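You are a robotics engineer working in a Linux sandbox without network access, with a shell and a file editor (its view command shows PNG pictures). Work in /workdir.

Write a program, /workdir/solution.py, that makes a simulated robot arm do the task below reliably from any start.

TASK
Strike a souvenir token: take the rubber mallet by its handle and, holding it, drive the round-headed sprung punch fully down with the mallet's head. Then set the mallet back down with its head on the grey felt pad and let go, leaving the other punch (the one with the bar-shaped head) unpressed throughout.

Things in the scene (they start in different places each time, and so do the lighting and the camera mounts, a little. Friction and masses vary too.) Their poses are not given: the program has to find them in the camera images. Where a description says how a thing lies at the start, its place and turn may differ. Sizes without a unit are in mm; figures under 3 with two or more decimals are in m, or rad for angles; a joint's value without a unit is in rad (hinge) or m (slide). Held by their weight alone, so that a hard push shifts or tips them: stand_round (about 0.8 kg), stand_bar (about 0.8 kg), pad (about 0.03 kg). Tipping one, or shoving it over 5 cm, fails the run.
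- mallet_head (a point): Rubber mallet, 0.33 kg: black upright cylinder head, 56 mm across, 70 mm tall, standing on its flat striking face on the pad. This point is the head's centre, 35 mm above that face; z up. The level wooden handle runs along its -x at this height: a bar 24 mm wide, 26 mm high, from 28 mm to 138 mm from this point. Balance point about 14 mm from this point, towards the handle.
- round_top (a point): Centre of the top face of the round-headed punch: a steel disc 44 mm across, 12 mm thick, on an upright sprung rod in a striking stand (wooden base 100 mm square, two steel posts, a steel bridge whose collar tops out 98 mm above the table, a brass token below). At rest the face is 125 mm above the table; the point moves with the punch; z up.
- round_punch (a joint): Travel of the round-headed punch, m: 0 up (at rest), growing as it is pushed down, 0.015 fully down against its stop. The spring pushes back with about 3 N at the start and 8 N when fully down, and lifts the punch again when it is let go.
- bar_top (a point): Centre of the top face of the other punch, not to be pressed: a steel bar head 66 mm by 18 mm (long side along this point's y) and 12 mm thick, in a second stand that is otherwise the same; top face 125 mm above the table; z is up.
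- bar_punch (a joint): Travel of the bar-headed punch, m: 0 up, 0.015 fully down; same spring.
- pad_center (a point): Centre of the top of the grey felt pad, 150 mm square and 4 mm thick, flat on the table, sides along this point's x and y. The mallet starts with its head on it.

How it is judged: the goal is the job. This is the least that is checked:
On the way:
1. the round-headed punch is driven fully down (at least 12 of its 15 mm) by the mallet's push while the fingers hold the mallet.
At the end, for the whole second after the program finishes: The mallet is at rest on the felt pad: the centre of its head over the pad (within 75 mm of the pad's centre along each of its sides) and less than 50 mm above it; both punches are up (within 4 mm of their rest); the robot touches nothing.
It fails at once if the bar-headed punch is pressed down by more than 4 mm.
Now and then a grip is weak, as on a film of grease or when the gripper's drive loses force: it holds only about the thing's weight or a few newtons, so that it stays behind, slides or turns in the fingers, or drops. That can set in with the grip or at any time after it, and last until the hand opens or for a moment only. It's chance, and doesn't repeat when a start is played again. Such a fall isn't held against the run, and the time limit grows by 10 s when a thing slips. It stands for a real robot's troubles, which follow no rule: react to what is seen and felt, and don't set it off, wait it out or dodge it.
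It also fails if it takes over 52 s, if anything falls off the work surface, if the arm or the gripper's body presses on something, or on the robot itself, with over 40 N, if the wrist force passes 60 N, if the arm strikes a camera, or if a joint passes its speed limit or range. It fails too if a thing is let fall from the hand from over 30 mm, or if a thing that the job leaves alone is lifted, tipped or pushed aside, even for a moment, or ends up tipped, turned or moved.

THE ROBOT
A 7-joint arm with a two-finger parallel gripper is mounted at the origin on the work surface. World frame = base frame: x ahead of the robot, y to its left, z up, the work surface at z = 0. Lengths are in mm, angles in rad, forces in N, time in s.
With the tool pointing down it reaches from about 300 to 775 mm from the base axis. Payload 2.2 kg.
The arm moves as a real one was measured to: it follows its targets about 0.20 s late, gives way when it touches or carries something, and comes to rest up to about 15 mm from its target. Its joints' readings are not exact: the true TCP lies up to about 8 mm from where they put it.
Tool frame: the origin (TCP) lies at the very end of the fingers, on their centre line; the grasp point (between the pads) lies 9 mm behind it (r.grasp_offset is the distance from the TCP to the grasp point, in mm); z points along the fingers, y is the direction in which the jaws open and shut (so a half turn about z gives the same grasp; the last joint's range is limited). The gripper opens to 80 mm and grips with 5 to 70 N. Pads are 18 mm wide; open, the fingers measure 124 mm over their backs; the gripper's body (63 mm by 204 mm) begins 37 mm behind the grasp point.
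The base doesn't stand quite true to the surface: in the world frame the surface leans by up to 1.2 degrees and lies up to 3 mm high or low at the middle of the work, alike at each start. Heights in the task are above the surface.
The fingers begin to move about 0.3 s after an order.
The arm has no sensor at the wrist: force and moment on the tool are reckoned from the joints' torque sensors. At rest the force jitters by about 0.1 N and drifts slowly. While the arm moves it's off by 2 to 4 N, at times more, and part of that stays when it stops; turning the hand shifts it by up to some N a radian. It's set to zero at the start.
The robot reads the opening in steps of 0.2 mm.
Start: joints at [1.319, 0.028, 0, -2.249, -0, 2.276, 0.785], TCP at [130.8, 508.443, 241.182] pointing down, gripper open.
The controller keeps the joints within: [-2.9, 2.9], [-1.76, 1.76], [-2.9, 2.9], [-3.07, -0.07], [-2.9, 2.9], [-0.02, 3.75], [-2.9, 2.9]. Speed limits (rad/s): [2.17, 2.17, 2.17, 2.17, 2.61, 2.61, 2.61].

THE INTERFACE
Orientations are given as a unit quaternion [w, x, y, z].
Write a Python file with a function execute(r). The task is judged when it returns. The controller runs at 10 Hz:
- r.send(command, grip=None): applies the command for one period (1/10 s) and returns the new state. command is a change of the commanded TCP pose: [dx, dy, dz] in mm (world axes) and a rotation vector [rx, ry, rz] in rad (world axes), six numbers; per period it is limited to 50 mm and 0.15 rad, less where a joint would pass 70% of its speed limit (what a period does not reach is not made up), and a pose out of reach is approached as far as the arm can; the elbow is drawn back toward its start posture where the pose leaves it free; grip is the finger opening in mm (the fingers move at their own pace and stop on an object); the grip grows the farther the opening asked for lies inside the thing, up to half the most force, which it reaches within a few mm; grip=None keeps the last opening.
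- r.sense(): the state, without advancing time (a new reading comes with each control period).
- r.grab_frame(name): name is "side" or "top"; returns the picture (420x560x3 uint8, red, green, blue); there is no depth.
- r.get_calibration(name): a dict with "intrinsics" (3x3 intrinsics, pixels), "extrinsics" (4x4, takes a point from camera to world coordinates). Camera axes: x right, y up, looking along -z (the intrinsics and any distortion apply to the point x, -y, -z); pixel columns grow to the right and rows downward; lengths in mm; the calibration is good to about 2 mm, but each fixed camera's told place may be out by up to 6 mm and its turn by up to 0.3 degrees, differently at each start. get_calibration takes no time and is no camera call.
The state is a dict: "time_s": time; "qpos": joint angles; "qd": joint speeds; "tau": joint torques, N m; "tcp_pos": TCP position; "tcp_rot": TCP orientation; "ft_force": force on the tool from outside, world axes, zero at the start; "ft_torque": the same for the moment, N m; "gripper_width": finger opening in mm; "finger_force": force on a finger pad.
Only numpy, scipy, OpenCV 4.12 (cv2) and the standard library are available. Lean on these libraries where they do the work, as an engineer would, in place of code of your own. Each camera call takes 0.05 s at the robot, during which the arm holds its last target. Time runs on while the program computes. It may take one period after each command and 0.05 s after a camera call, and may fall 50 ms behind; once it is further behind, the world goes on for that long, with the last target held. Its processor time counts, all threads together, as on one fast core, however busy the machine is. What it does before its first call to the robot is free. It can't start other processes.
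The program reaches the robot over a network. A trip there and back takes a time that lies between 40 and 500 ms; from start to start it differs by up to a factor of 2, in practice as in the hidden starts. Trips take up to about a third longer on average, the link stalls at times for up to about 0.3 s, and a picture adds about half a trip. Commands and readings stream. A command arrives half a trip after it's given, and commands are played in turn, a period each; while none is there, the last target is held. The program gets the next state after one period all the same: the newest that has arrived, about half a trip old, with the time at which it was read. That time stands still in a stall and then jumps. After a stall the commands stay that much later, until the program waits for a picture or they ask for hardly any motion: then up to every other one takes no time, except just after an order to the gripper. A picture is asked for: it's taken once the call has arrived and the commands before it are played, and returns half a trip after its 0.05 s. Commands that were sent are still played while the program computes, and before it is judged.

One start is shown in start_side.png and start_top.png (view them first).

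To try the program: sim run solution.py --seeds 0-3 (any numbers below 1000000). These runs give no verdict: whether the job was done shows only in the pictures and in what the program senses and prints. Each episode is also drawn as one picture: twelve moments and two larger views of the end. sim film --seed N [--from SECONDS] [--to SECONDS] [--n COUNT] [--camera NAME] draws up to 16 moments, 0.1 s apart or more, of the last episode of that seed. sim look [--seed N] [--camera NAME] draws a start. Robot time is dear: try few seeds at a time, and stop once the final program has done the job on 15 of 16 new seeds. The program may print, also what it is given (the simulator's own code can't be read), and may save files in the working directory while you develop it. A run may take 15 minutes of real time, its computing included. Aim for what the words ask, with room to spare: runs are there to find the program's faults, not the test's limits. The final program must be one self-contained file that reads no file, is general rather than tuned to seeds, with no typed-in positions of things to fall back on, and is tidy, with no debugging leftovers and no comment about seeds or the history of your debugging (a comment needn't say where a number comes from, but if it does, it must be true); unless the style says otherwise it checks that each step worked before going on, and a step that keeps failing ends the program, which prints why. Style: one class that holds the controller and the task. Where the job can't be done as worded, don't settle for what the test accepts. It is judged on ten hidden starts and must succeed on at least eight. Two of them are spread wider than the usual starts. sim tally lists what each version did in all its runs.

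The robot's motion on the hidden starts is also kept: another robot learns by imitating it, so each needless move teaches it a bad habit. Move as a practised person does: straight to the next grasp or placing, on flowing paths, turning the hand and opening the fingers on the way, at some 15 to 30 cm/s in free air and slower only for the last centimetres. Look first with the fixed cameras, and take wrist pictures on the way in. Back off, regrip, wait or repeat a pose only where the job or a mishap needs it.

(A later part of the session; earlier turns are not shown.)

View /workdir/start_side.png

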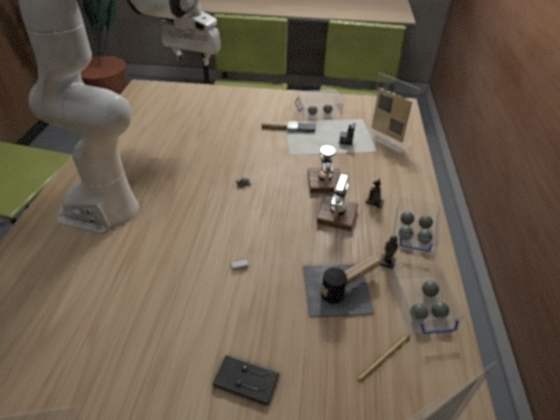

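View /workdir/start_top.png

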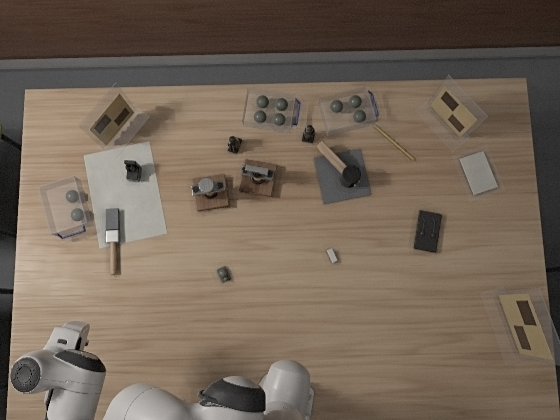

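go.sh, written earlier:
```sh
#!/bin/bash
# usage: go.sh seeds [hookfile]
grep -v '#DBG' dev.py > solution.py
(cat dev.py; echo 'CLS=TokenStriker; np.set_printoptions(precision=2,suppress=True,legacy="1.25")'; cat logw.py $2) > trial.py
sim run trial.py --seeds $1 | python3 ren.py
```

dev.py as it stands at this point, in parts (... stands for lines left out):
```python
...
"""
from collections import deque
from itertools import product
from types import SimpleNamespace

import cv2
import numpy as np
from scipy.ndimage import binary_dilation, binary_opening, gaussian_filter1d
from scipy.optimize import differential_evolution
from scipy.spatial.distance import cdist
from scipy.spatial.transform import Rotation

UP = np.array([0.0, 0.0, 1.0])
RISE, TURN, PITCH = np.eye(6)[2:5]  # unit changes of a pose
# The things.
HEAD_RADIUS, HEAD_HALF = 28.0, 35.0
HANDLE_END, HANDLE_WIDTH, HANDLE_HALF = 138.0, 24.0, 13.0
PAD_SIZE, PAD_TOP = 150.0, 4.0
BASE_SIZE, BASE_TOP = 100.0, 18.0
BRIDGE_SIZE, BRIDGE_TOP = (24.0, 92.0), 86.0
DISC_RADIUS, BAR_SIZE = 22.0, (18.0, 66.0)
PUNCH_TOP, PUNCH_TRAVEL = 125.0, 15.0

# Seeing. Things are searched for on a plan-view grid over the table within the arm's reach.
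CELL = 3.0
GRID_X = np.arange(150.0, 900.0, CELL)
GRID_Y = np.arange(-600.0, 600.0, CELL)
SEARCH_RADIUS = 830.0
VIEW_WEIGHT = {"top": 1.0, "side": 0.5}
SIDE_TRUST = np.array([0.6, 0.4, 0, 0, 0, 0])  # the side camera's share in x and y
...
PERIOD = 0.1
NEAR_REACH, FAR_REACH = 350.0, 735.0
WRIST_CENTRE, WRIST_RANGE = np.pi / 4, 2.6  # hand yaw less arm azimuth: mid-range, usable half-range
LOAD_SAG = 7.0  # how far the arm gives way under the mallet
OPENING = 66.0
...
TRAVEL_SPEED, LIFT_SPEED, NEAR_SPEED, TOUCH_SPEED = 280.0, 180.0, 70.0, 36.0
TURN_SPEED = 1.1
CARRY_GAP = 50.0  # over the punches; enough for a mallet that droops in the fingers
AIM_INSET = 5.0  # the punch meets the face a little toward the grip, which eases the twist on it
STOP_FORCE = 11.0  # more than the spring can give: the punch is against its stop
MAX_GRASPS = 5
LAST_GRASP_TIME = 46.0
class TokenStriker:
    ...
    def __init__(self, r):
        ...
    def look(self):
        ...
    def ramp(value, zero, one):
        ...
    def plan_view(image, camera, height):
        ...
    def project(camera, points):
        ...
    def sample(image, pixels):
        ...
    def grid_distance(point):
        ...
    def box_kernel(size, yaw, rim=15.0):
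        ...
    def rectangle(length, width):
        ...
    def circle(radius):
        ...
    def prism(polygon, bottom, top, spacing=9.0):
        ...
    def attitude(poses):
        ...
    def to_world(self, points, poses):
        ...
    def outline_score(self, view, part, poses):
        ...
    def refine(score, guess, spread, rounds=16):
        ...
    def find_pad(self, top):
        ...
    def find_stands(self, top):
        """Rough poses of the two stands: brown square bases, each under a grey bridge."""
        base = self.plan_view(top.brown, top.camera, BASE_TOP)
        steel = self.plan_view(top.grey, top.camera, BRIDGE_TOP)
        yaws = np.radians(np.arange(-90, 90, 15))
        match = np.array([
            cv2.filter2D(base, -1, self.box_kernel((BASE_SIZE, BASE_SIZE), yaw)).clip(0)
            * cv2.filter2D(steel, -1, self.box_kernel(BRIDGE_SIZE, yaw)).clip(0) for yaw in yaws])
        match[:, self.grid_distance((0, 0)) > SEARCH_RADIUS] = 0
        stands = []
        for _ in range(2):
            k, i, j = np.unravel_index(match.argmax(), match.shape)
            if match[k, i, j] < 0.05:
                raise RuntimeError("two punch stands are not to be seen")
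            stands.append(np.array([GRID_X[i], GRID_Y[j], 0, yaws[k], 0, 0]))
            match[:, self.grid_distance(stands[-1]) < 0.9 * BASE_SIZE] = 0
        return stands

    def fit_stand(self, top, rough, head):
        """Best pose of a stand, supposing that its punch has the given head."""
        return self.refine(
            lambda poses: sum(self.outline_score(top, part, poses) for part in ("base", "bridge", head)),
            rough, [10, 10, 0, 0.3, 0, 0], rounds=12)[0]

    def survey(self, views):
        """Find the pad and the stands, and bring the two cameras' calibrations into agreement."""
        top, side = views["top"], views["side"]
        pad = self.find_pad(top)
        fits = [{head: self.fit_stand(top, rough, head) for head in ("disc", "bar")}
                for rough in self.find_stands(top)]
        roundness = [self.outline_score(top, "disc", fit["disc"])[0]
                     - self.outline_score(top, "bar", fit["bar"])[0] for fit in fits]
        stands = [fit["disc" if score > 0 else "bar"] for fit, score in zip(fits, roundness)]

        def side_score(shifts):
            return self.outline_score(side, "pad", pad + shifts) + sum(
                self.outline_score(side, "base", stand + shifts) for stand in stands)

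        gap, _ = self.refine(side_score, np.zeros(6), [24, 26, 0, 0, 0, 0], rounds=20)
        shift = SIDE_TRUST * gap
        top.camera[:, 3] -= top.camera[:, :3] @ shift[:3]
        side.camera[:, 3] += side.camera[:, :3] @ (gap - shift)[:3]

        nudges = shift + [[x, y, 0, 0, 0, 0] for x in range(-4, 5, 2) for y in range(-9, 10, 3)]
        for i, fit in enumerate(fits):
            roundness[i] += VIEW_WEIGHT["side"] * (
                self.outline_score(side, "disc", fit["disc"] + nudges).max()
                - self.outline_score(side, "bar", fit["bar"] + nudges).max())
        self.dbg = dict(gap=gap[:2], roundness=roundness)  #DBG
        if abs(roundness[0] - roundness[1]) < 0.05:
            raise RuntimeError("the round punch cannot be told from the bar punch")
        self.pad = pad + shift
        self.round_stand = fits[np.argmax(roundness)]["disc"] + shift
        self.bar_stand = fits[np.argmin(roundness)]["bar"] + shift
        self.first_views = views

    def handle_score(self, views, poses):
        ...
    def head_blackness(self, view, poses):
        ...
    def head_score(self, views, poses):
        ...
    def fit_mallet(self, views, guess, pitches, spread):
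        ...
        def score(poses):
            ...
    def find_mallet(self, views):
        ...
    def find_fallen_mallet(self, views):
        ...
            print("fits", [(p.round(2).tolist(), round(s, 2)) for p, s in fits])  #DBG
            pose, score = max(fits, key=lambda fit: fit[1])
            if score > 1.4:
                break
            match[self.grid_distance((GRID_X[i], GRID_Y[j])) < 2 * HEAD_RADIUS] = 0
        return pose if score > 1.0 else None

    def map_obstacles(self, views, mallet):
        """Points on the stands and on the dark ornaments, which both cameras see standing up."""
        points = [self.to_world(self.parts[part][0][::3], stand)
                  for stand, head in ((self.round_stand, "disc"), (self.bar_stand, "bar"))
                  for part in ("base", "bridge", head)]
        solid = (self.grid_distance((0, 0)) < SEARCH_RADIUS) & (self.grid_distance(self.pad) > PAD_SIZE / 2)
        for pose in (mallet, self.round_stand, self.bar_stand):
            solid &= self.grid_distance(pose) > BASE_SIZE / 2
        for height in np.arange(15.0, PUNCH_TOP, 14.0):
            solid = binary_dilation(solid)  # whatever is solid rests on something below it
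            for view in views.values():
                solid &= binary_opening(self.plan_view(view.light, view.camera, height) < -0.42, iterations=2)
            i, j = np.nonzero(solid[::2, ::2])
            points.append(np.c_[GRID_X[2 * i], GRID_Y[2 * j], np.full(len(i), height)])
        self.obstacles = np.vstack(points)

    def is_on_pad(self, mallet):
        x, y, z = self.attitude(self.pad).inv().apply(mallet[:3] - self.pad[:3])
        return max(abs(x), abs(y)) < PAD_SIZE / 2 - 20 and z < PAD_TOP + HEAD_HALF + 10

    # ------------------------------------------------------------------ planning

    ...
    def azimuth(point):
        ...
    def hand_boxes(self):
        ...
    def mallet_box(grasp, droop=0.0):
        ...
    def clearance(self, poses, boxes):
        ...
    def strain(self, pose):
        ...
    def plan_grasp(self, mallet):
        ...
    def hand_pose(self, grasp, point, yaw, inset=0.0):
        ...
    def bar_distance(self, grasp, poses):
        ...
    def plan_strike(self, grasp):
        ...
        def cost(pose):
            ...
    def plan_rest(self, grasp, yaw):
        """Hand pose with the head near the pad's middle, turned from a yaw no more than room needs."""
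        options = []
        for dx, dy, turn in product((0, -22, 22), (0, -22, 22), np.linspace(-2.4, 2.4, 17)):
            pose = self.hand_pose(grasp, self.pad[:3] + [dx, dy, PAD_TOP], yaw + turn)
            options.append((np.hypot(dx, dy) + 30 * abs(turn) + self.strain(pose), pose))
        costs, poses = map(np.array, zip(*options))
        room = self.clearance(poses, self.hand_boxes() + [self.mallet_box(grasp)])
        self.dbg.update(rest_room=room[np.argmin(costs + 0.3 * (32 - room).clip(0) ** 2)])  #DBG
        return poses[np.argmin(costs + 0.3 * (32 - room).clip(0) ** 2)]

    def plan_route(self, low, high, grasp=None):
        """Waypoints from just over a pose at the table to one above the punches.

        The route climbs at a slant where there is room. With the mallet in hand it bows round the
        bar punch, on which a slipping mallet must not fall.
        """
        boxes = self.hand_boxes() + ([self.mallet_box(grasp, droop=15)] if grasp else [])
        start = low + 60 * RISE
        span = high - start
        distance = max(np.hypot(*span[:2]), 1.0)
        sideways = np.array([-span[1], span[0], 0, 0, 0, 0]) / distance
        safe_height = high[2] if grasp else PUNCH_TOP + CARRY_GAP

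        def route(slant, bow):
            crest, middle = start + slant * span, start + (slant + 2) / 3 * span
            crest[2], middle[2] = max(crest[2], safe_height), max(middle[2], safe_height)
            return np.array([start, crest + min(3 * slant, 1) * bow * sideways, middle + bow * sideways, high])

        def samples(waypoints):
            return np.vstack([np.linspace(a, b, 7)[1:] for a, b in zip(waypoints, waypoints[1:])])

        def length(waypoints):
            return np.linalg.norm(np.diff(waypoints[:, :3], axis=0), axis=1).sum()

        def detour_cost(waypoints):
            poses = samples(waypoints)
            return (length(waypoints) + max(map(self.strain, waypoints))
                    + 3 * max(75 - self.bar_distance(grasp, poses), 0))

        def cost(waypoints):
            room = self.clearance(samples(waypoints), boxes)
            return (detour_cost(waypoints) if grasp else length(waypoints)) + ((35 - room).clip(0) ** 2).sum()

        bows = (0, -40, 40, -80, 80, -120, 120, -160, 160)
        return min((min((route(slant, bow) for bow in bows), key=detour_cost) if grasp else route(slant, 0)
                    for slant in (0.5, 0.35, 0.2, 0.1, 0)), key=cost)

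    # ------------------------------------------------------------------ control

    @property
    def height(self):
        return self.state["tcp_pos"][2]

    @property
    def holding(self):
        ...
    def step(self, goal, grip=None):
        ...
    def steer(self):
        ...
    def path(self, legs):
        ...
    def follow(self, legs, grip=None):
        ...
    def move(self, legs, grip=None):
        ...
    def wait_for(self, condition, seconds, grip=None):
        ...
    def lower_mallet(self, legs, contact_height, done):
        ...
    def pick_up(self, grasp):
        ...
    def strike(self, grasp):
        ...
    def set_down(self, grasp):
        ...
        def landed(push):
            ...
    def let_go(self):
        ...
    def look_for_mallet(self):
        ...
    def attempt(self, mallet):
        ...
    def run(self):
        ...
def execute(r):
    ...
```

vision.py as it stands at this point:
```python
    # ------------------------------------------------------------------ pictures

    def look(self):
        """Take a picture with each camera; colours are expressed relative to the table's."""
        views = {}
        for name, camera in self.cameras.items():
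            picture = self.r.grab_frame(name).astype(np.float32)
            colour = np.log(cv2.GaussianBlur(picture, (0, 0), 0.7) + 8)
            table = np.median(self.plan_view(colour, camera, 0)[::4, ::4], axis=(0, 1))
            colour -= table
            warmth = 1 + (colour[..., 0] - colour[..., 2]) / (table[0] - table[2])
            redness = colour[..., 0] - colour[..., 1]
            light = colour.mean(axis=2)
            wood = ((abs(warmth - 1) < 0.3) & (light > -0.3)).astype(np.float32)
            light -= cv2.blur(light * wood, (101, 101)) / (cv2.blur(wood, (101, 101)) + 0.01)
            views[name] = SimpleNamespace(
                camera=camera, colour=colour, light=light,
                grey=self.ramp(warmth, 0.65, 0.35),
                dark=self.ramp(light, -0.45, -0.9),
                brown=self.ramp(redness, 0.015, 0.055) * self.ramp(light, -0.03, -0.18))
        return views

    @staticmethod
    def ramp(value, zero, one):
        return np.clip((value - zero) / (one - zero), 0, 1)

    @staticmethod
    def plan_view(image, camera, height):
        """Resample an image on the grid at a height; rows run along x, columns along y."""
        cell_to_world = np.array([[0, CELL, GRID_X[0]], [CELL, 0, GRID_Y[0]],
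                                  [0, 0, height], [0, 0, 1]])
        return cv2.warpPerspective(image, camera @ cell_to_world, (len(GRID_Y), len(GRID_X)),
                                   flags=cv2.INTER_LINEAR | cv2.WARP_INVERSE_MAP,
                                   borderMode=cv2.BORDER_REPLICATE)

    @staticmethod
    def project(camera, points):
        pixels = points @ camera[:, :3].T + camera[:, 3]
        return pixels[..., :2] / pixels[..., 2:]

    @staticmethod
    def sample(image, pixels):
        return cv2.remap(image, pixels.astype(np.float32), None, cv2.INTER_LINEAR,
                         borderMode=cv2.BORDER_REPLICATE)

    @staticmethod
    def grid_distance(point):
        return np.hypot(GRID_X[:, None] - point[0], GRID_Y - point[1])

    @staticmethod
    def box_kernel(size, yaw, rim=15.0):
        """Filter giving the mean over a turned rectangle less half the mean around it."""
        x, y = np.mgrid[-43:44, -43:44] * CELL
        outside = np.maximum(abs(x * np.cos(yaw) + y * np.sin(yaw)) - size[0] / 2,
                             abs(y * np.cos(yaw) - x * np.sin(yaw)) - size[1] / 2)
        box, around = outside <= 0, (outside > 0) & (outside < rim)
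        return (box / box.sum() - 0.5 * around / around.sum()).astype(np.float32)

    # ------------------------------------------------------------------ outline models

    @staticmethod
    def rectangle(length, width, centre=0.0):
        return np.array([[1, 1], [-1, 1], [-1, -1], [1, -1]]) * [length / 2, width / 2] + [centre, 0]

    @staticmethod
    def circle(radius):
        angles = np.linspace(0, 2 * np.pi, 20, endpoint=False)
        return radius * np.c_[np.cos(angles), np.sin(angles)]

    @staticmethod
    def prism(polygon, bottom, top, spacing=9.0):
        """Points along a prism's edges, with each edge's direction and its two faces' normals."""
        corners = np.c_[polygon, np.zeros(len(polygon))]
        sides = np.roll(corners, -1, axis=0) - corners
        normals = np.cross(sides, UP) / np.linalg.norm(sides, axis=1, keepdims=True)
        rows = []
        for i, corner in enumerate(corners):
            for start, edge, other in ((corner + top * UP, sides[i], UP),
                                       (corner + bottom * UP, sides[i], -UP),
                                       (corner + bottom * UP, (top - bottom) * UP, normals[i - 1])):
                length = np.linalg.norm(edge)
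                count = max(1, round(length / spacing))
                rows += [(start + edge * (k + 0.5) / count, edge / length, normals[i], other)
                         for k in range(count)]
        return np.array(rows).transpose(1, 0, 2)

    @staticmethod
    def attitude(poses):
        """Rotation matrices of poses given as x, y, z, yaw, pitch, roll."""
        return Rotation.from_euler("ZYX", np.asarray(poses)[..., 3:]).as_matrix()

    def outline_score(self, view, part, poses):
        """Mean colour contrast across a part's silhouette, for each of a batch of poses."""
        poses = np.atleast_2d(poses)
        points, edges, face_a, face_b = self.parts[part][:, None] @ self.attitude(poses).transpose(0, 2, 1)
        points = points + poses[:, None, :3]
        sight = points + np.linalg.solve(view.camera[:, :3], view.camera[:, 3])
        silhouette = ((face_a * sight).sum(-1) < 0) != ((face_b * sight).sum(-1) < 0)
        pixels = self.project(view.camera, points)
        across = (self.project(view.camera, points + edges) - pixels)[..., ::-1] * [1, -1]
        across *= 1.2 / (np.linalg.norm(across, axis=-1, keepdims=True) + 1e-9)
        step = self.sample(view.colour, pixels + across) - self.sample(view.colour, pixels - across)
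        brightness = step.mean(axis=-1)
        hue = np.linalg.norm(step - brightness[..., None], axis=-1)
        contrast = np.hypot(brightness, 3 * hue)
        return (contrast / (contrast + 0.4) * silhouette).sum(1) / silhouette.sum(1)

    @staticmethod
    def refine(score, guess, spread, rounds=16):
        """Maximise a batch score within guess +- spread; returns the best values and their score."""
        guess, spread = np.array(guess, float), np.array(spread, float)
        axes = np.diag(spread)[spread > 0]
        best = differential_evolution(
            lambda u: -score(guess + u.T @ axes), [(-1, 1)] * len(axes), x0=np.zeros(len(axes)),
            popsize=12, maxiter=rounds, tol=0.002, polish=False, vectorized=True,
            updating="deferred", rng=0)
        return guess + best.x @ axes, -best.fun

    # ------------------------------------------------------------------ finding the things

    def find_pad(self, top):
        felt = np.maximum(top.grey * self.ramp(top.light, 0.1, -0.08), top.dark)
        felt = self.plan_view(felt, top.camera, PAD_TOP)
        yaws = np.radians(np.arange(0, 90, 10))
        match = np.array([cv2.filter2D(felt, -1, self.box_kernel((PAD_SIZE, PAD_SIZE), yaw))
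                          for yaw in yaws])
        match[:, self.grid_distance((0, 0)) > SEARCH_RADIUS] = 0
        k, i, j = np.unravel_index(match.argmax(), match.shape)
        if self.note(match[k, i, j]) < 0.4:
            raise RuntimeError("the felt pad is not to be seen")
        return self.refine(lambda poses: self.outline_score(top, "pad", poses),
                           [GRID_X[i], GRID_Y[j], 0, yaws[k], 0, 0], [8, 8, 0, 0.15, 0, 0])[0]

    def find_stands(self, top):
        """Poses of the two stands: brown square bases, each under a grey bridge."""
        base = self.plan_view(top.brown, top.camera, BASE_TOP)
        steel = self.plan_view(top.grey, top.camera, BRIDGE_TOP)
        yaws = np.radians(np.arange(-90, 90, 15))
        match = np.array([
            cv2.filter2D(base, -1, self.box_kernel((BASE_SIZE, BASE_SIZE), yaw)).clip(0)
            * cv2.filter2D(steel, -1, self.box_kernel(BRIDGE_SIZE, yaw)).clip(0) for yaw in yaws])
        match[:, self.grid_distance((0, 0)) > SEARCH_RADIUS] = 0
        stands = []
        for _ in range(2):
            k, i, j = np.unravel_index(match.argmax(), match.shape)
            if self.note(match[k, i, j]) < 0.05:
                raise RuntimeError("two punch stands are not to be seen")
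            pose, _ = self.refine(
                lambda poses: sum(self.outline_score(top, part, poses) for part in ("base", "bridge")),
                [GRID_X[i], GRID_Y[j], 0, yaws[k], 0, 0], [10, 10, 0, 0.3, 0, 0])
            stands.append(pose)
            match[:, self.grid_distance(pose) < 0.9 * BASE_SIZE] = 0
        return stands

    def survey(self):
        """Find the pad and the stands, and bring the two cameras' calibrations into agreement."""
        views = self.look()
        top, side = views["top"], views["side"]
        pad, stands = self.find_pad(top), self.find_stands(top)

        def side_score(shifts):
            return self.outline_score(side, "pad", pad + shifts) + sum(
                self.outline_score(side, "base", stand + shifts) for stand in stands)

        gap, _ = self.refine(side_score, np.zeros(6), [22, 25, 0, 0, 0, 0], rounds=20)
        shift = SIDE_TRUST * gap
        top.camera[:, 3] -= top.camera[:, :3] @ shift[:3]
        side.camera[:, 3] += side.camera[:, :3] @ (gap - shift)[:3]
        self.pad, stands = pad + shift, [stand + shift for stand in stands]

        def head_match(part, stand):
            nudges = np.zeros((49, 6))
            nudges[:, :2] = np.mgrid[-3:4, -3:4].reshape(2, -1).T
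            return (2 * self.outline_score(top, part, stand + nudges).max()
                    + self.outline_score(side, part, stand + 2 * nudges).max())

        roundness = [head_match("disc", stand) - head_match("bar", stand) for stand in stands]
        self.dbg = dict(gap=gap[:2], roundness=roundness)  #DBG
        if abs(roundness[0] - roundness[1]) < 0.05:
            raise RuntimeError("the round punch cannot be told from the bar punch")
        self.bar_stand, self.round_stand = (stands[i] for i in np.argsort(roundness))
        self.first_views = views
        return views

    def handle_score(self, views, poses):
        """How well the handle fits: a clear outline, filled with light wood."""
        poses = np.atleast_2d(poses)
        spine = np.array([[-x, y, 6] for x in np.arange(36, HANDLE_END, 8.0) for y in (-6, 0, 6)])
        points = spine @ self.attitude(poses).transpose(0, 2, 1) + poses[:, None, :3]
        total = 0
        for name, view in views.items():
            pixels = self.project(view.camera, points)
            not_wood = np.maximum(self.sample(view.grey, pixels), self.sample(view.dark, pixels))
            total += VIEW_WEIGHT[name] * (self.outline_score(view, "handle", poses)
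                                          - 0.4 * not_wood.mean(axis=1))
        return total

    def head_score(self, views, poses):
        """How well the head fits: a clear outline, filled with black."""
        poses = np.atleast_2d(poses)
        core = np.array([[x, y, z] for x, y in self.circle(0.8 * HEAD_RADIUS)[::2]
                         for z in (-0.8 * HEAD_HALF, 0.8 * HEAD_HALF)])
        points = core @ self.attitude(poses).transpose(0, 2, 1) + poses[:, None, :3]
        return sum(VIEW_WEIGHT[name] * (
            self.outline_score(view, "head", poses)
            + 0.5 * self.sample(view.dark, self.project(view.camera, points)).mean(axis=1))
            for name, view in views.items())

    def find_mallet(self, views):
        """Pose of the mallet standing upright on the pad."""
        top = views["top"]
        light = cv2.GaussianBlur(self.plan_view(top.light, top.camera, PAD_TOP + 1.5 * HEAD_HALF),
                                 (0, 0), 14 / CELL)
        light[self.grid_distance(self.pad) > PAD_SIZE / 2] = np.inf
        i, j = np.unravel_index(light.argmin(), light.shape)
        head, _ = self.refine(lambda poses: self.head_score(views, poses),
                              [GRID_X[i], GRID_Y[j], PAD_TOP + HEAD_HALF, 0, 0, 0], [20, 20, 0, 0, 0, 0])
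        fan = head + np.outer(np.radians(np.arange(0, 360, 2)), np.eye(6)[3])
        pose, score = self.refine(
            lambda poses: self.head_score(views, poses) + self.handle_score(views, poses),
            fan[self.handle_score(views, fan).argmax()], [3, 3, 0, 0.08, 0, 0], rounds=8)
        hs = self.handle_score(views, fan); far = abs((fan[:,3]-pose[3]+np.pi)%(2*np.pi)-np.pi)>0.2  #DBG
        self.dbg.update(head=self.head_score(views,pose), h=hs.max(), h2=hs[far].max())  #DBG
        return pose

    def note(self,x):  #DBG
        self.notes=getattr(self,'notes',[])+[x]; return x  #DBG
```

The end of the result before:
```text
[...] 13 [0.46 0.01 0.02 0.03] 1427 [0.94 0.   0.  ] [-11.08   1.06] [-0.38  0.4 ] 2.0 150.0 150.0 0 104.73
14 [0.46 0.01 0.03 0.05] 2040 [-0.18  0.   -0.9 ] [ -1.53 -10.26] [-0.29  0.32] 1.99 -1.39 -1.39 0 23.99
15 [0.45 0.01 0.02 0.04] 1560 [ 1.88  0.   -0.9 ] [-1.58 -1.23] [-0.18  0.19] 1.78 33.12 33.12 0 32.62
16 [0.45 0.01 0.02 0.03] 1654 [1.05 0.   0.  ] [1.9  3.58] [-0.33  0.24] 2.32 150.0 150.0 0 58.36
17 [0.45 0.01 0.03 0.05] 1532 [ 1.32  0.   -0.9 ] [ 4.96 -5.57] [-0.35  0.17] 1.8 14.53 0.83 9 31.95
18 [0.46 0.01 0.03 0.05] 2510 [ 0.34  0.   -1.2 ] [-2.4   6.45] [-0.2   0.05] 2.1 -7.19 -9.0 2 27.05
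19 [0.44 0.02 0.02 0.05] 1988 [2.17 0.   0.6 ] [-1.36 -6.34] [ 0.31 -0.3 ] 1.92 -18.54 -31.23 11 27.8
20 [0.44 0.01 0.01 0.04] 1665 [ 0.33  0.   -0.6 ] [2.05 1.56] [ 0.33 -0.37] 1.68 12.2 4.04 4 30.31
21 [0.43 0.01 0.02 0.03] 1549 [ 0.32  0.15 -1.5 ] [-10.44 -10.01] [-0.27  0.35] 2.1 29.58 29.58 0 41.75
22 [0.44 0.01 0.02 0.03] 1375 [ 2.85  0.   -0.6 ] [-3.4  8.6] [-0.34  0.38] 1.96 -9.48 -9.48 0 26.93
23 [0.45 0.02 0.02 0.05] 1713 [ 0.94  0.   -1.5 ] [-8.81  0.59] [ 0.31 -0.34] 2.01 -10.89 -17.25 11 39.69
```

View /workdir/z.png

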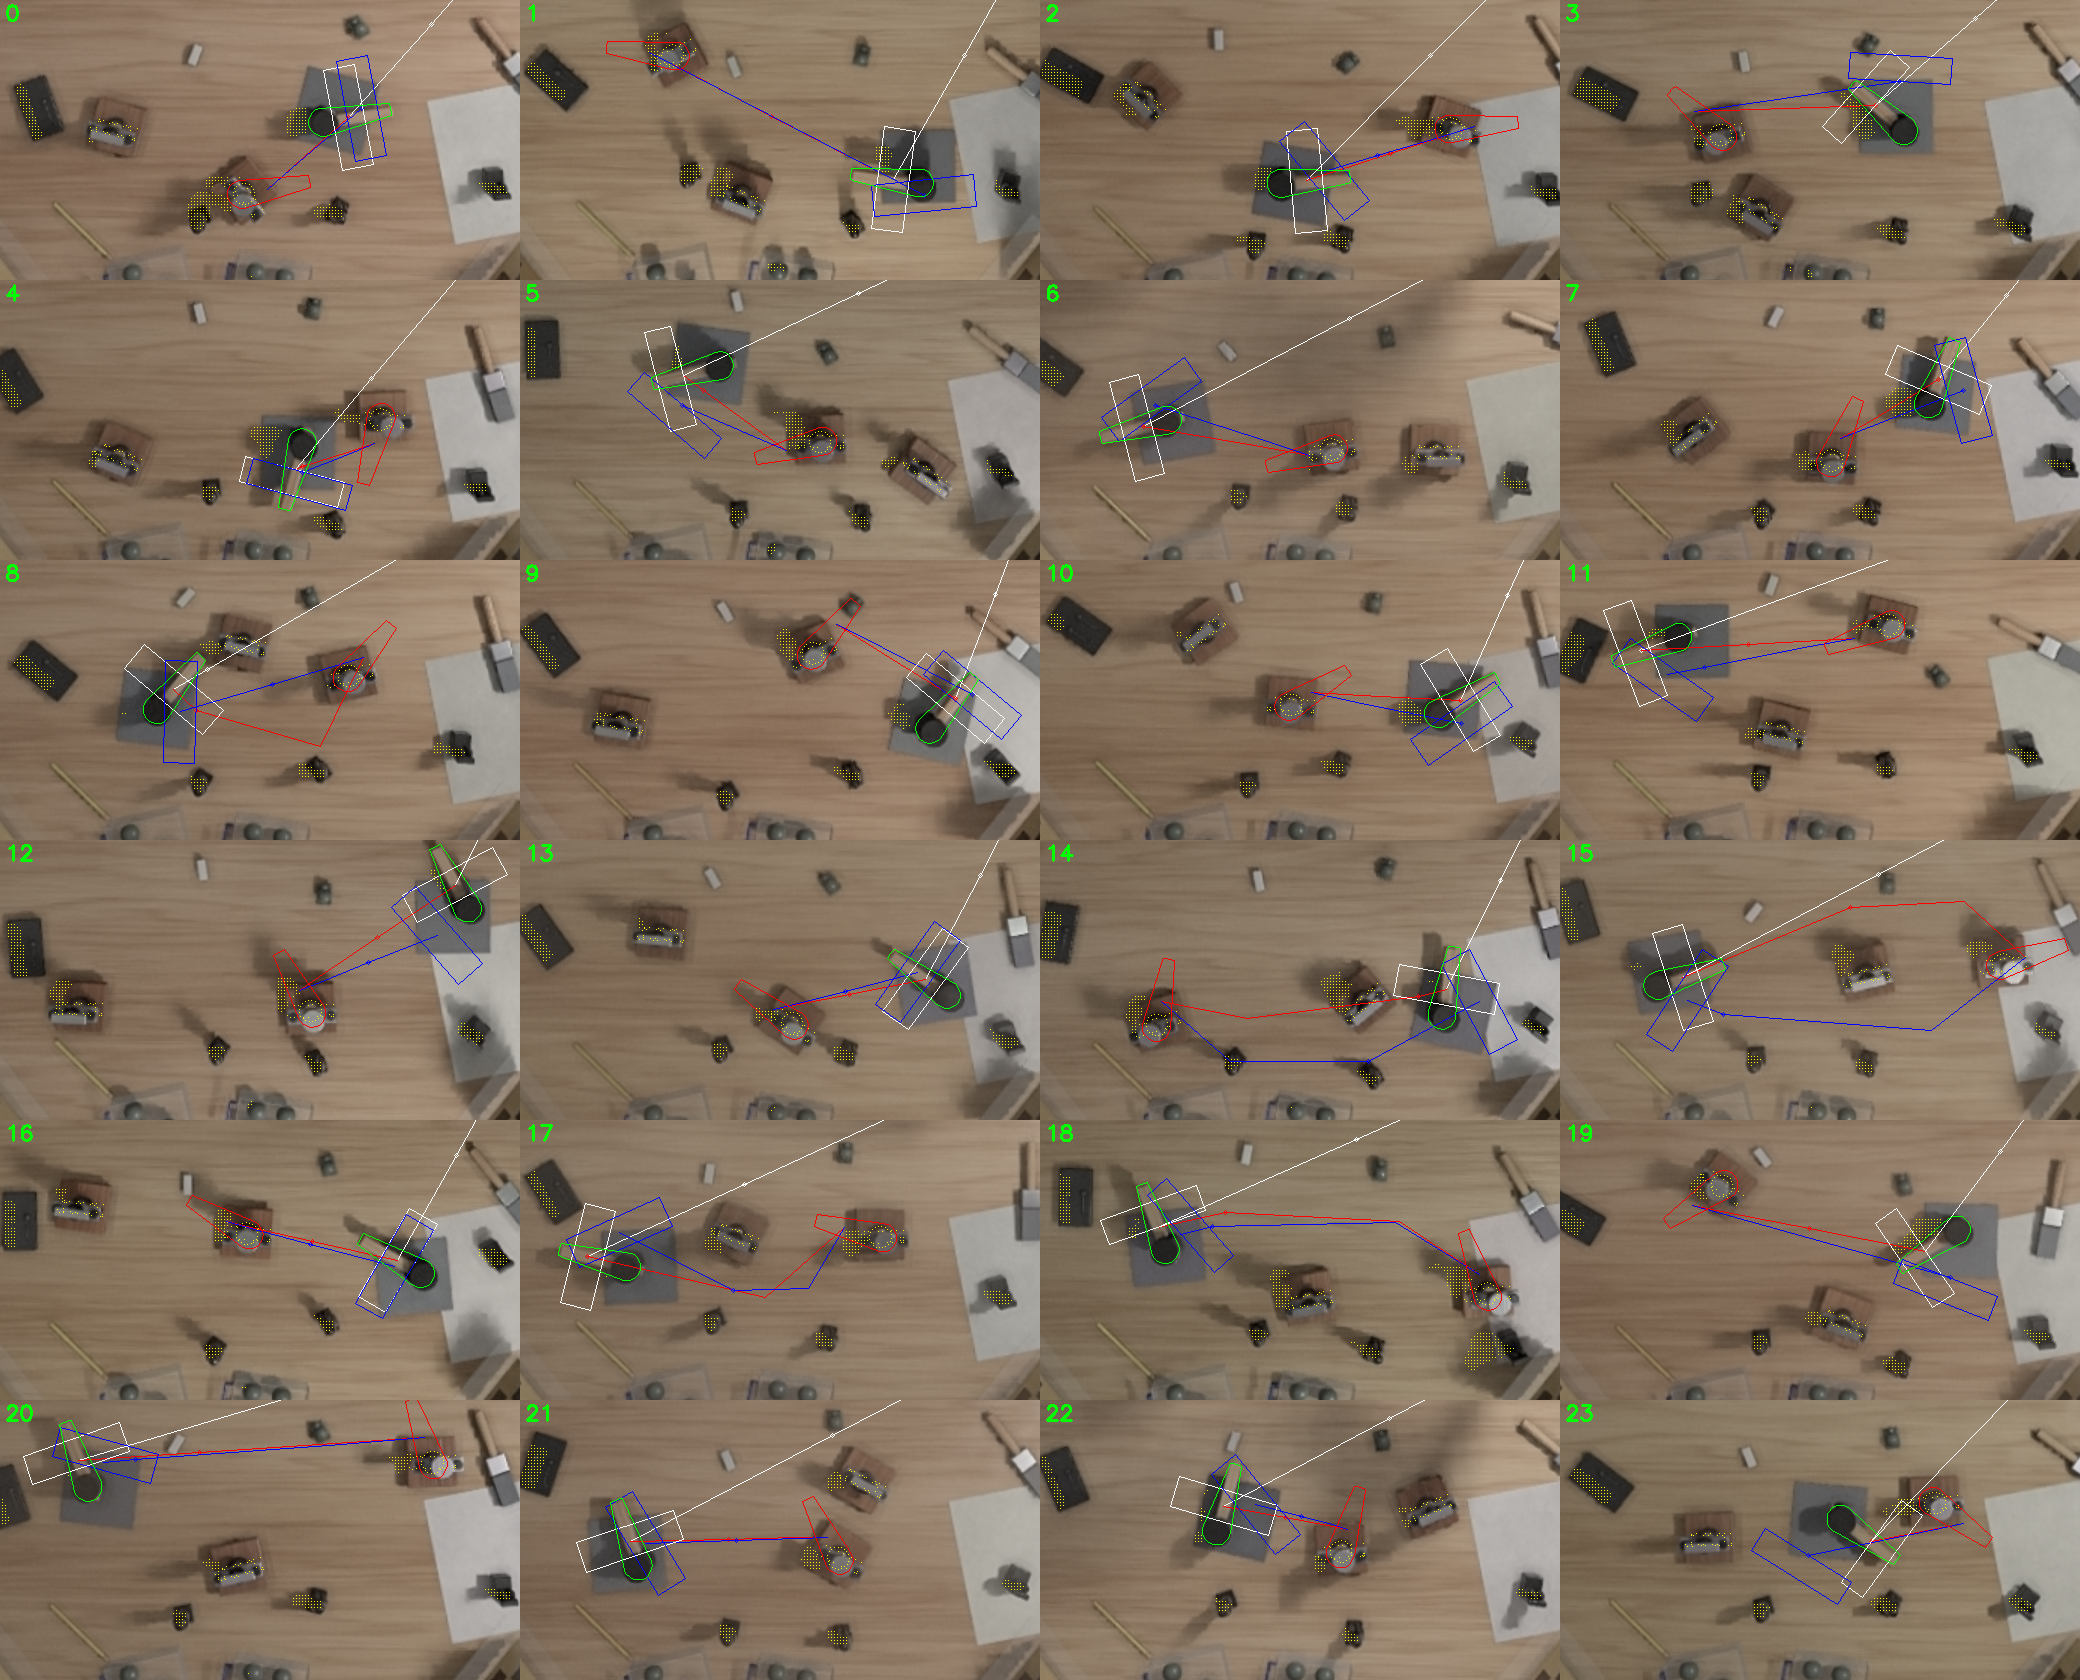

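```bash
cd /workdir; python3 - <<'E'
s=open('dev.py').read()
a=s.index('    def map_obstacles'); b=s.index('    def is_on_pad')
s=s[:a]+'''    def find_ornaments(self, views, mallet):
        """Places of the small dark figures: compact from above and upright from the side."""
        top, side = views["top"], views["side"]
        dark = self.plan_view(top.dark, top.camera, 35)
        dark[binary_dilation(binary_opening(dark > 0.1, np.ones((15, 15))), iterations=4)] = 0
        dark = cv2.GaussianBlur(dark, (0, 0), 3)
        upright = np.mean([self.plan_view(side.light, side.camera, z) for z in (15, 30, 45, 60)], axis=0)
        found = (dark == maximum_filter(dark, 11)) & (dark > 0.2) & (minimum_filter(upright, 5) < -0.3)
        found &= self.grid_distance((0, 0)) < SEARCH_RADIUS + 50
        for pose in (mallet, self.pad, self.round_stand, self.bar_stand):
            found &= self.grid_distance(pose) > PAD_SIZE / 2
        i, j = np.nonzero(found)
        self.dbg.update(orn=np.c_[dark[found], minimum_filter(upright, 5)[found]].ravel())  #DBG
        return np.c_[GRID_X[i], GRID_Y[j]]

    def map_obstacles(self, views, mallet):
        """Gather points on everything that the hand must keep clear of."""
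        points = [self.to_world(self.parts[part][0][::3], stand)
                  for stand, head in ((self.round_stand, "disc"), (self.bar_stand, "bar"))
                  for part in ("base", "bridge", head)]
        for place in self.find_ornaments(views, mallet):
            points += [[*(place + rim), z] for z, radius in ORNAMENT_PROFILE for rim in self.circle(radius)[::2]]
        self.obstacles = np.vstack(points)

'''+s[b:]
s=s.replace('from scipy.ndimage import binary_dilation, binary_opening, gaussian_filter1d','from scipy.ndimage import (binary_dilation, binary_opening, gaussian_filter1d, maximum_filter,\n                           minimum_filter)')
s=s.replace('PUNCH_TOP, PUNCH_TRAVEL = 125.0, 15.0\n','PUNCH_TOP, PUNCH_TRAVEL = 125.0, 15.0\nORNAMENT_PROFILE = ((10, 24), (35, 18), (65, 16), (85, 12), (100, 8))  # (height, radius) kept clear\n')
a=s.index('    def fit_stand'); b=s.index('    def survey')
s=s[:a]+'''    def fit_punch(self, top, stand, head):
        """Best pose for a punch with the given head on a stand."""
        steps = np.arange(-6, 6.1, 1.5)
        poses = stand + [[x, y, 0, yaw, 0, 0] for yaw, x, y in product((0, -0.06, 0.06), steps, steps)]
        best = poses[self.outline_score(top, head, poses).argmax()]
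        return best if head == "bar" else np.r_[best[:3], stand[3:]]

'''+s[b:]
s=s.replace('''        fits = [{head: self.fit_stand(top, rough, head) for head in ("disc", "bar")}
                for rough in self.find_stands(top)]
''','''        stands = self.find_stands(top)
        fits = [{head: self.fit_punch(top, stand, head) for head in ("disc", "bar")} for stand in stands]
''').replace('''        stands = [fit["disc" if score > 0 else "bar"] for fit, score in zip(fits, roundness)]
''','').replace('Rough poses of the two','Poses of the two')
s=s.replace('''            stands.append(np.array([GRID_X[i], GRID_Y[j], 0, yaws[k], 0, 0]))
''','''            stands.append(self.refine(
                lambda poses: sum(self.outline_score(top, part, poses) for part in ("base", "bridge")),
                [GRID_X[i], GRID_Y[j], 0, yaws[k], 0, 0], [10, 10, 0, 0.3, 0, 0], rounds=22)[0])
''')
a=s.index('        def route(slant, bow)'); b=s.index('    # ------------------------------------------------------------------ control')
s=s[:a]+'''        progress = np.linspace(0, 1, 15)

        def route(slant, bow):
            poses = start + np.outer(progress, span) + np.outer(bow * np.sin(np.pi * progress), sideways)
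            climbed = np.sin(np.pi / 2 * np.minimum(progress / slant, 1)) if slant else 1
            poses[:, 2] = np.maximum(poses[:, 2], start[2] + climbed * (safe_height - start[2]))
            return np.vstack([start, poses])

        def length(poses):
            return np.linalg.norm(np.diff(poses[:, :3], axis=0), axis=1).sum()

        def bow_cost(bow):
            poses = route(0.5, bow)
            return length(poses) + self.strain(poses[8]) + 3 * max(70 - self.bar_distance(grasp, poses), 0)

        def cost(poses):
            return length(poses) + ((35 - self.clearance(poses[2:], boxes)).clip(0) ** 2).sum()

        best_bow = min(range(-140, 141, 20), key=bow_cost) if grasp else 0
        return min((route(slant, best_bow) for slant in (0.9, 0.6, 0.4, 0.2, 0)), key=cost)

'''+s[b:]
s=s.replace('safe_height = high[2] if grasp else PUNCH_TOP + CARRY_GAP\n\n','safe_height = high[2] if grasp else PUNCH_TOP + CARRY_GAP\n')
open('dev.py','w').write(s)
E
rm z.png; OMP_NUM_THREADS=1 python3 off.py; python3 -c "
import cv2;cv2.imwrite('z.jpg',cv2.resize(cv2.imread('z.png'),None,fx=.8,fy=.8,interpolation=3))"
```

View /workdir/z.jpg

```text
0 [0.5  0.01 0.01 0.01] 486 [1.75 0.   0.  ] [-6.11  0.83] [-0.28  0.27] 1.92 [ 0.47 -0.38  0.37 -0.34  0.92 -1.12  0.89 -1.36  0.87 -1.39  0.24 -0.56  0.29 -0.59] 150.0 150.0 0 47.26
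1 [0.46 0.01 0.01 0.01] 586 [1.45 0.   0.  ] [  6.13 -13.78] [ 0.24 -0.21] 2.14 [ 0.92 -1.31  0.95 -0.9   0.9  -1.09  0.39 -0.57  0.46 -0.73  0.49 -0.58  0.49 -0.49  0.55 -0.81  0.59 -0.57] 28.93 28.93 0 32.09
2 [0.46 0.01 0.01 0.02] 536 [1.67 0.   0.9 ] [-2.93  5.85] [ 0.26 -0.27] 2.14 [ 0.42 -0.44  0.94 -1.3   0.92 -1.34  0.81 -1.29  0.32 -0.57  0.34 -0.6   0.29 -0.59  0.36 -0.59] 20.37 20.37 0 46.0
3 [0.48 0.01 0.01 0.01] 736 [0.84 0.   0.3 ] [-0.1   3.57] [ 0.24 -0.34] 2.28 [ 0.47 -0.37  0.23 -0.52  0.73 -1.38  0.95 -1.19  0.89 -1.32  0.23 -0.64  0.31 -0.64  0.24 -0.6   0.38 -0.61  0.26 -0.69  0.39 -0.64  0.38 -0.65] 73.7 73.7 0 25.82
4 [0.48 0.01 0.01 0.02] 636 [2.88 0.   0.  ] [ 1.33 -2.01] [ 0.2 -0.3] 1.97 [ 0.47 -0.36  0.2  -0.4   0.73 -0.97  0.9  -0.79  0.84 -0.93  0.22 -0.48  0.34 -0.52  0.23 -0.58  0.31 -0.5   0.36 -0.49] 39.99 39.99 0 34.14
5 [0.48 0.01 0.01 0.01] 636 [1.84 0.   0.  ] [0.5  8.45] [-0.17  0.21] 2.18 [ 0.41 -0.31  0.94 -0.9   0.89 -1.29  0.91 -1.3   0.41 -0.7   0.28 -0.47  0.38 -0.63  0.32 -0.51  0.46 -0.79  0.45 -0.64] 150.0 150.0 0 150.0
6 [0.46 0.01 0.01 0.01] 436 [1.82 0.   0.  ] [4.05 9.75] [-0.2   0.33] 1.79 [ 0.24 -0.32  0.21 -0.49  0.27 -0.32  0.66 -1.17  0.29 -1.06  0.48 -1.31] 150.0 150.0 0 118.42
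7 [0.49 0.01 0.01 0.01] 536 [2.74 0.   0.  ] [-2.64  3.52] [-0.28  0.25] 2.06 [ 0.41 -0.37  0.92 -0.66  0.89 -0.8   0.68 -0.82  0.23 -0.46  0.29 -0.44  0.27 -0.42  0.33 -0.45] 150.0 150.0 0 68.52
8 [0.47 0.01 0.01 0.01] 536 [2.45 0.   0.3 ] [-1.47 -1.97] [-0.27  0.25] 2.16 [ 0.95 -0.72  0.85 -0.84  0.75 -0.88  0.26 -0.5   0.33 -0.5   0.23 -0.54  0.3  -0.47  0.33 -0.52] 81.39 81.39 0 41.93
9 [0.48 0.01 0.01 0.01] 536 [2.46 0.   0.  ] [-14.07   4.24] [ 0.22 -0.31] 2.25 [ 0.91 -0.91  0.88 -0.86  0.81 -0.87  0.29 -0.52  0.31 -0.46  0.22 -0.47  0.3  -0.55  0.4  -0.5 ] 79.04 79.04 0 48.59
10 [0.47 0.01 0.01 0.01] 536 [2.11 0.   0.  ] [-5.08 10.45] [-0.25  0.31] 1.81 [ 0.24 -0.31  0.57 -0.67  0.77 -0.74  0.69 -0.81  0.21 -0.45  0.29 -0.47  0.25 -0.42  0.29 -0.48] 30.42 30.42 0 29.13
11 [0.47 0.01 0.01 0.01] 586 [1.93 0.   0.  ] [7.23 6.  ] [ 0.3  -0.32] 1.92 [ 0.91 -0.94  0.86 -0.72  0.79 -0.78  0.34 -0.56  0.22 -0.44  0.37 -0.54  0.37 -0.51  0.42 -0.67  0.45 -0.57] 150.0 150.0 0 140.26
12 [0.48 0.01 0.01 0.01] 636 [0.49 0.   0.  ] [-10.89   3.68] [-0.22  0.27] 2.22 [ 0.45 -0.3   0.91 -1.    0.85 -1.15  0.87 -1.17  0.22 -0.44  0.33 -0.64  0.35 -0.55  0.26 -0.54  0.36 -0.69  0.45 -0.56] 150.0 150.0 0 150.0
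13 [0.45 0.   0.01 0.01] 436 [0.94 0.   0.  ] [-10.27   2.49] [-0.33  0.36] 2.0 [ 0.8  -1.25  0.64 -1.37  0.8  -1.39  0.22 -0.66  0.23 -0.76  0.27 -0.59] 150.0 150.0 0 95.45
14 [0.47 0.01 0.01 0.02] 686 [-0.18  0.   -0.3 ] [  0.69 -10.38] [-0.27  0.28] 2.0 [ 0.5  -0.44  0.67 -0.71  0.66 -0.54  0.78 -0.93  0.82 -1.6   0.9  -1.54  0.23 -0.7   0.3  -0.64  0.27 -0.67  0.3  -0.77  0.4  -0.66] -7.54 -12.71 11 35.45
15 [0.47 0.01 0.01 0.01] 386 [1.88 0.   0.  ] [-1.39 -1.36] [-0.34  0.19] 1.78 [ 0.44 -0.93  0.6  -1.36  0.67 -1.23  0.2  -0.71  0.26 -0.56] 150.0 150.0 0 97.83
16 [0.45 0.01 0.01 0.01] 586 [1.05 0.   0.  ] [3.3  5.49] [-0.26  0.21] 2.3 [ 0.93 -1.06  0.88 -1.32  0.88 -1.38  0.22 -0.51  0.3  -0.68  0.35 -0.59  0.28 -0.55  0.39 -0.76  0.44 -0.63] 150.0 150.0 0 51.94
17 [0.46 0.01 0.01 0.01] 286 [1.32 0.   0.  ] [ 4.54 -5.27] [-0.25  0.19] 1.79 [ 0.54 -1.28  0.45 -1.21  0.6  -1.21] 150.0 150.0 0 103.03
18 [0.46 0.01 0.01 0.01] 636 [0.35 0.   0.  ] [-2.85  6.65] [-0.22  0.19] 2.09 [ 0.44 -0.42  0.34 -0.4   0.87 -1.38  0.96 -1.38  0.92 -1.32  0.25 -0.63  0.36 -0.59  0.25 -0.54  0.36 -0.72  0.4  -0.6 ] 150.0 150.0 0 150.0
19 [0.47 0.   0.01 0.01] 336 [2.16 0.   0.  ] [-2.63 -6.89] [ 0.27 -0.33] 1.93 [ 0.72 -1.35  0.5  -1.31  0.76 -1.34  0.2  -0.49] 150.0 150.0 0 84.51
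20 [0.46 0.01 0.01 0.01] 586 [0.34 0.   0.  ] [3.09 3.66] [ 0.35 -0.28] 1.69 [ 0.4  -0.46  0.42 -0.31  0.88 -1.07  0.88 -1.29  0.7  -1.33  0.21 -0.58  0.24 -0.59  0.21 -0.55  0.28 -0.57] 150.0 150.0 0 150.0
21 [0.45 0.01 0.01 0.01] 286 [0.32 0.15 0.  ] [-11.32 -10.05] [-0.24  0.33] 2.09 [ 0.28 -0.97  0.56 -1.35  0.58 -1.26] 150.0 150.0 0 150.0
22 [0.48 0.01 0.01 0.01] 436 [2.85 0.   0.  ] [-4.19  7.79] [-0.34  0.3 ] 1.97 [ 0.38 -0.34  0.87 -0.53  0.64 -0.65  0.78 -0.78  0.22 -0.48  0.22 -0.5 ] 150.0 150.0 0 79.65
23 [0.45 0.01 0.01 0.02] 436 [0.9 0.  0. ] [-7.99  3.69] [ 0.28 -0.26] 2.02 [ 0.32 -0.32  0.9  -1.4   0.77 -0.85  0.64 -1.36  0.21 -0.59  0.27 -0.6 ] 16.18 16.18 0 37.35
```

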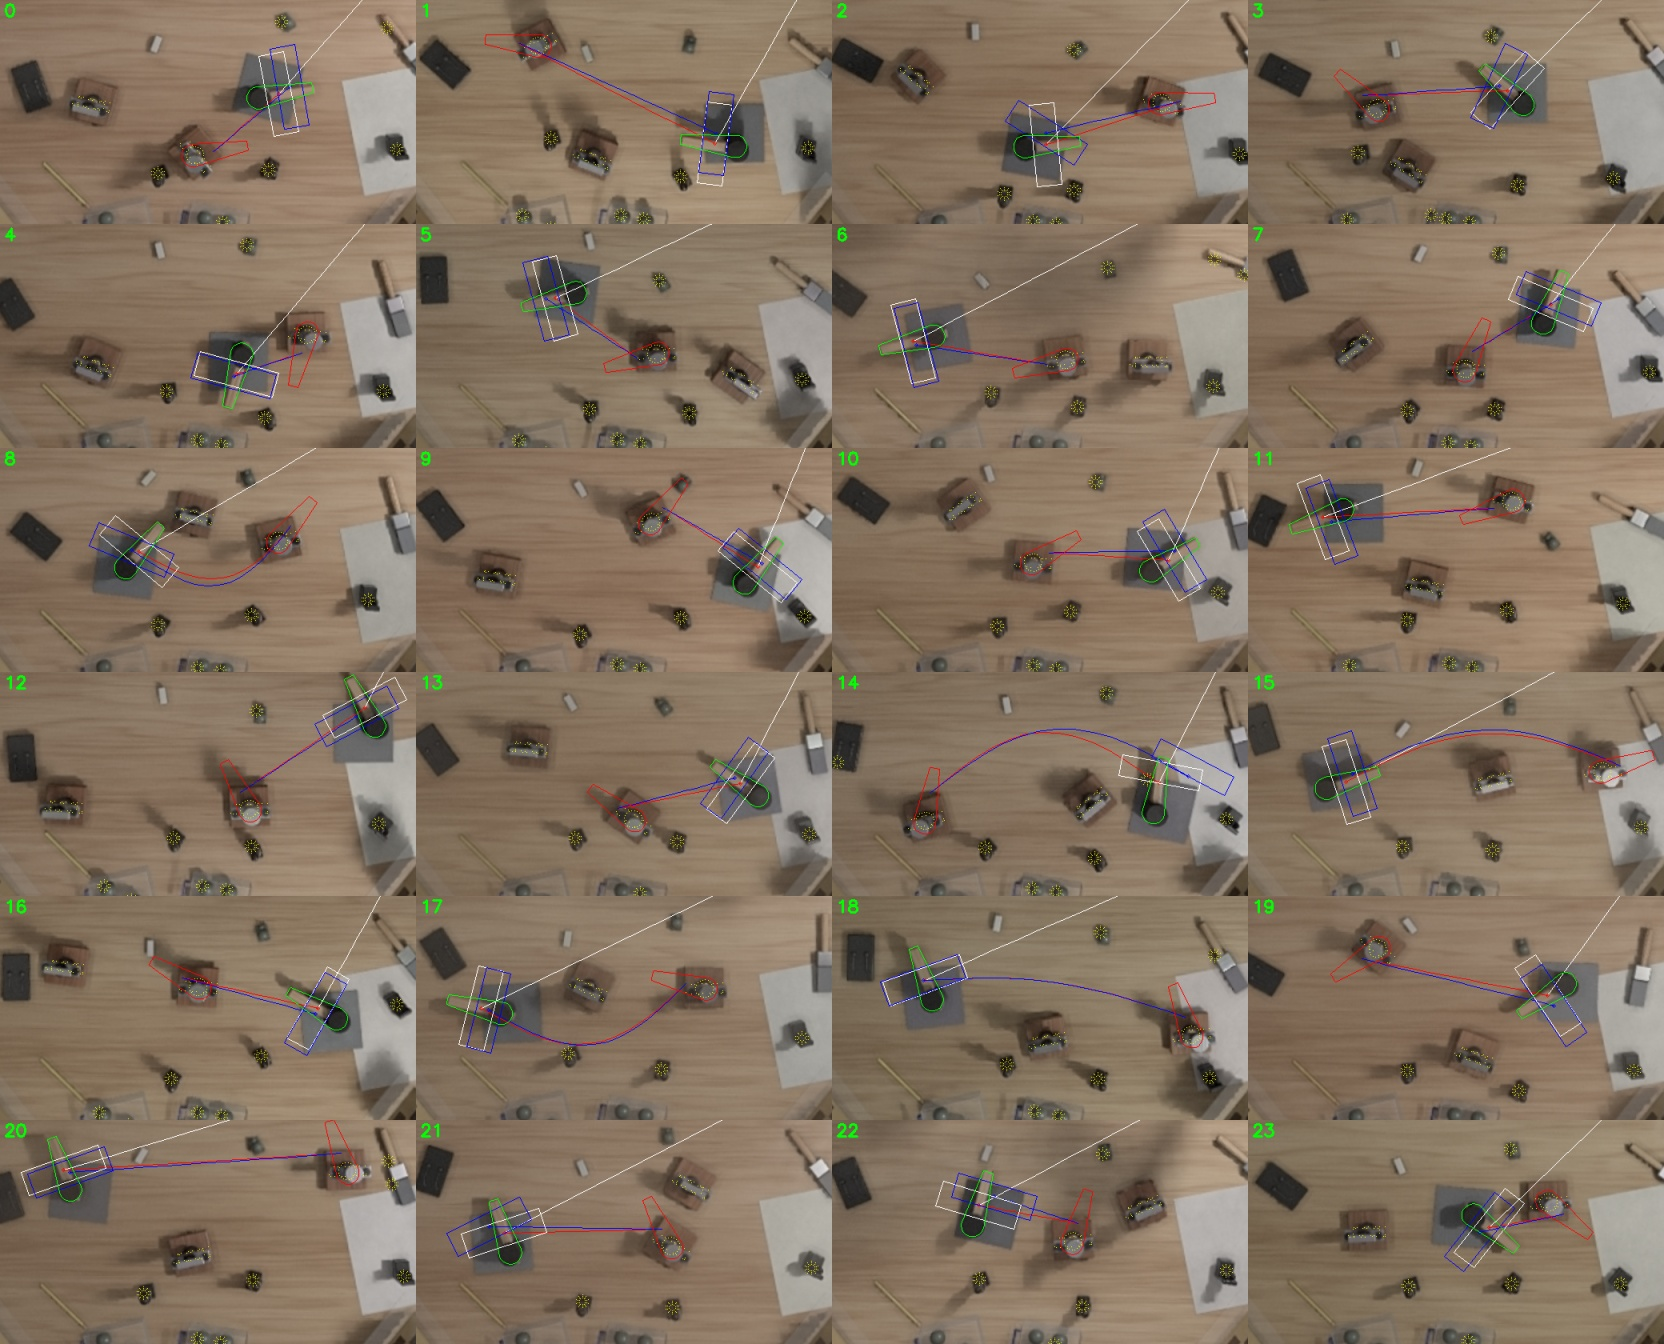

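```bash
cd /workdir; python3 - <<'E'
s=open('dev.py').read()
s=s.replace('''        found = (dark == maximum_filter(dark, 11)) & (dark > 0.2) & (minimum_filter(upright, 5) < -0.3)
''','''        found = (dark == maximum_filter(dark, 11)) & (dark * minimum_filter(upright, 5) < -0.24)
        for point in self.to_world(np.array([[-x, 0, 0] for x in (60, 90, 120)]), mallet):
            found &= self.grid_distance(point) > 38  # the handle's own shadow
''')
s=''.join(l for l in s.splitlines(True) if 'orn=' not in l)
s=s.replace('np.hypot(dx, dy) + 30 * abs(turn)','np.hypot(dx, dy) + 50 * abs(turn)')
open('dev.py','w').write(s)
E
OMP_NUM_THREADS=1 python3 off.py | awk '{print $1,$(NF-3),$(NF-1),$NF}' | tr '\n' ';'; echo; ./go.sh 1-4
```

```text
0 150.0 0 93.09;1 28.93 0 32.09;2 20.37 0 33.86;3 150.0 0 150.0;4 39.99 0 34.14;5 150.0 0 150.0;6 150.0 0 118.42;7 150.0 0 141.8;8 81.39 0 41.93;9 79.04 0 48.59;10 30.42 0 29.13;11 150.0 0 140.26;12 150.0 0 150.0;13 150.0 0 95.45;14 18.71 0 37.96;15 150.0 0 97.83;16 150.0 0 51.94;17 150.0 0 103.03;18 150.0 0 150.0;19 150.0 0 84.51;20 150.0 0 150.0;21 150.0 0 150.0;22 150.0 0 79.65;23 16.18 0 37.35;
seed 1: ran (26.3 s, 1.11 s of it while the program computed)
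  peaks: {'wrist_N': 17.59, 'joint_speed': 0.34}
  printed:
    grasp [-2.9 -1.  -1.6] 25.551 31.806060060480377
    The mallet slipped out of the fingers.
    fits [([634.28, 284.03, 34.36, 1.48, -0.12, -0.01], 2.28), ([632.08, 284.37, 21.32, 1.5, 0.32, 1.27], 1.76)]
    grasp [ -5.6  -1.5 -11.7] 24.048 34.187026619911194
    press 5.1 18.0 15.3 [-3.6  2.1]
    rest [ 3.4 -1.7  4.9]
    black 0.37636697 {'gap': array([  6.13, -13.78]), 'roundness': [0.2430697787891734, -0.21305362311276524], 'score': 2.1435482532769026, 'room': 36.53986977147547, 'room0': 36.539869771475445, 'option': 0, 'rest_room': 34.29053317494453}
    DONE
seed 2: ran (16.59 s, 0.43 s of it while the program computed)
  peaks: {'wrist_N': 11.54, 'joint_speed': 0.32}
  printed:
    grasp [-2.1 -0.8  1. ] 24.215 33.87193455508054
    press 6.9 18.5 12.1 [-3.3 -0.4]
    rest [ 3.5  1.  -1.1]
    black 0.92629546 {'gap': array([-2.93,  5.85]), 'roundness': [0.25815489075400605, -0.26768716898831457], 'score': 2.135600151701106, 'room': 20.37305508493176, 'room0': 20.373055084931746, 'option': 0, 'rest_room': 33.858674732578194}
    DONE
seed 3: ran (16.4 s, 0.45 s of it while the program computed)
  peaks: {'wrist_N': 14.18, 'joint_speed': 0.23}
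  printed:
    grasp [-1.8 -1.5  0.6] 23.881 34.93113577365875
    press -2.7 16.7 13.3 [-5.6  1.8]
    rest [ 1.9 -0.9 -0.9]
    black 0.720772 {'gap': array([-0.1 ,  3.57]), 'roundness': [0.2424788388338956, -0.3362238320437344], 'score': 2.2768832534202375, 'room': 150.0, 'room0': 150.0, 'option': 0, 'rest_room': 150.0}
    DONE
seed 4: ran (16.42 s, 0.46 s of it while the program computed)
  peaks: {'wrist_N': 13.67, 'joint_speed': 0.48}
  printed:
    grasp [-3.  -0.7  3.1] 23.714 34.97693359851837
    press 7.4 20.6 11.9 [ 1.4 -0.2]
    rest [6.8 0.3 0.1]
    black 0.7126287 {'gap': array([ 1.33, -2.01]), 'roundness': [0.20188993215560916, -0.29789522127671675], 'score': 1.9695940951092377, 'room': 39.986888268248514, 'room0': 39.986888268248634, 'option': 0, 'rest_room': 34.13781364281582}
    DONE
seed 1 drawn, picture: /workdir/pics/film_29_1.png
seed 2 drawn, picture: /workdir/pics/film_29_2.png
seed 3 drawn, picture: /workdir/pics/film_29_3.png
seed 4 drawn, picture: /workdir/pics/film_29_4.png
4 run
```

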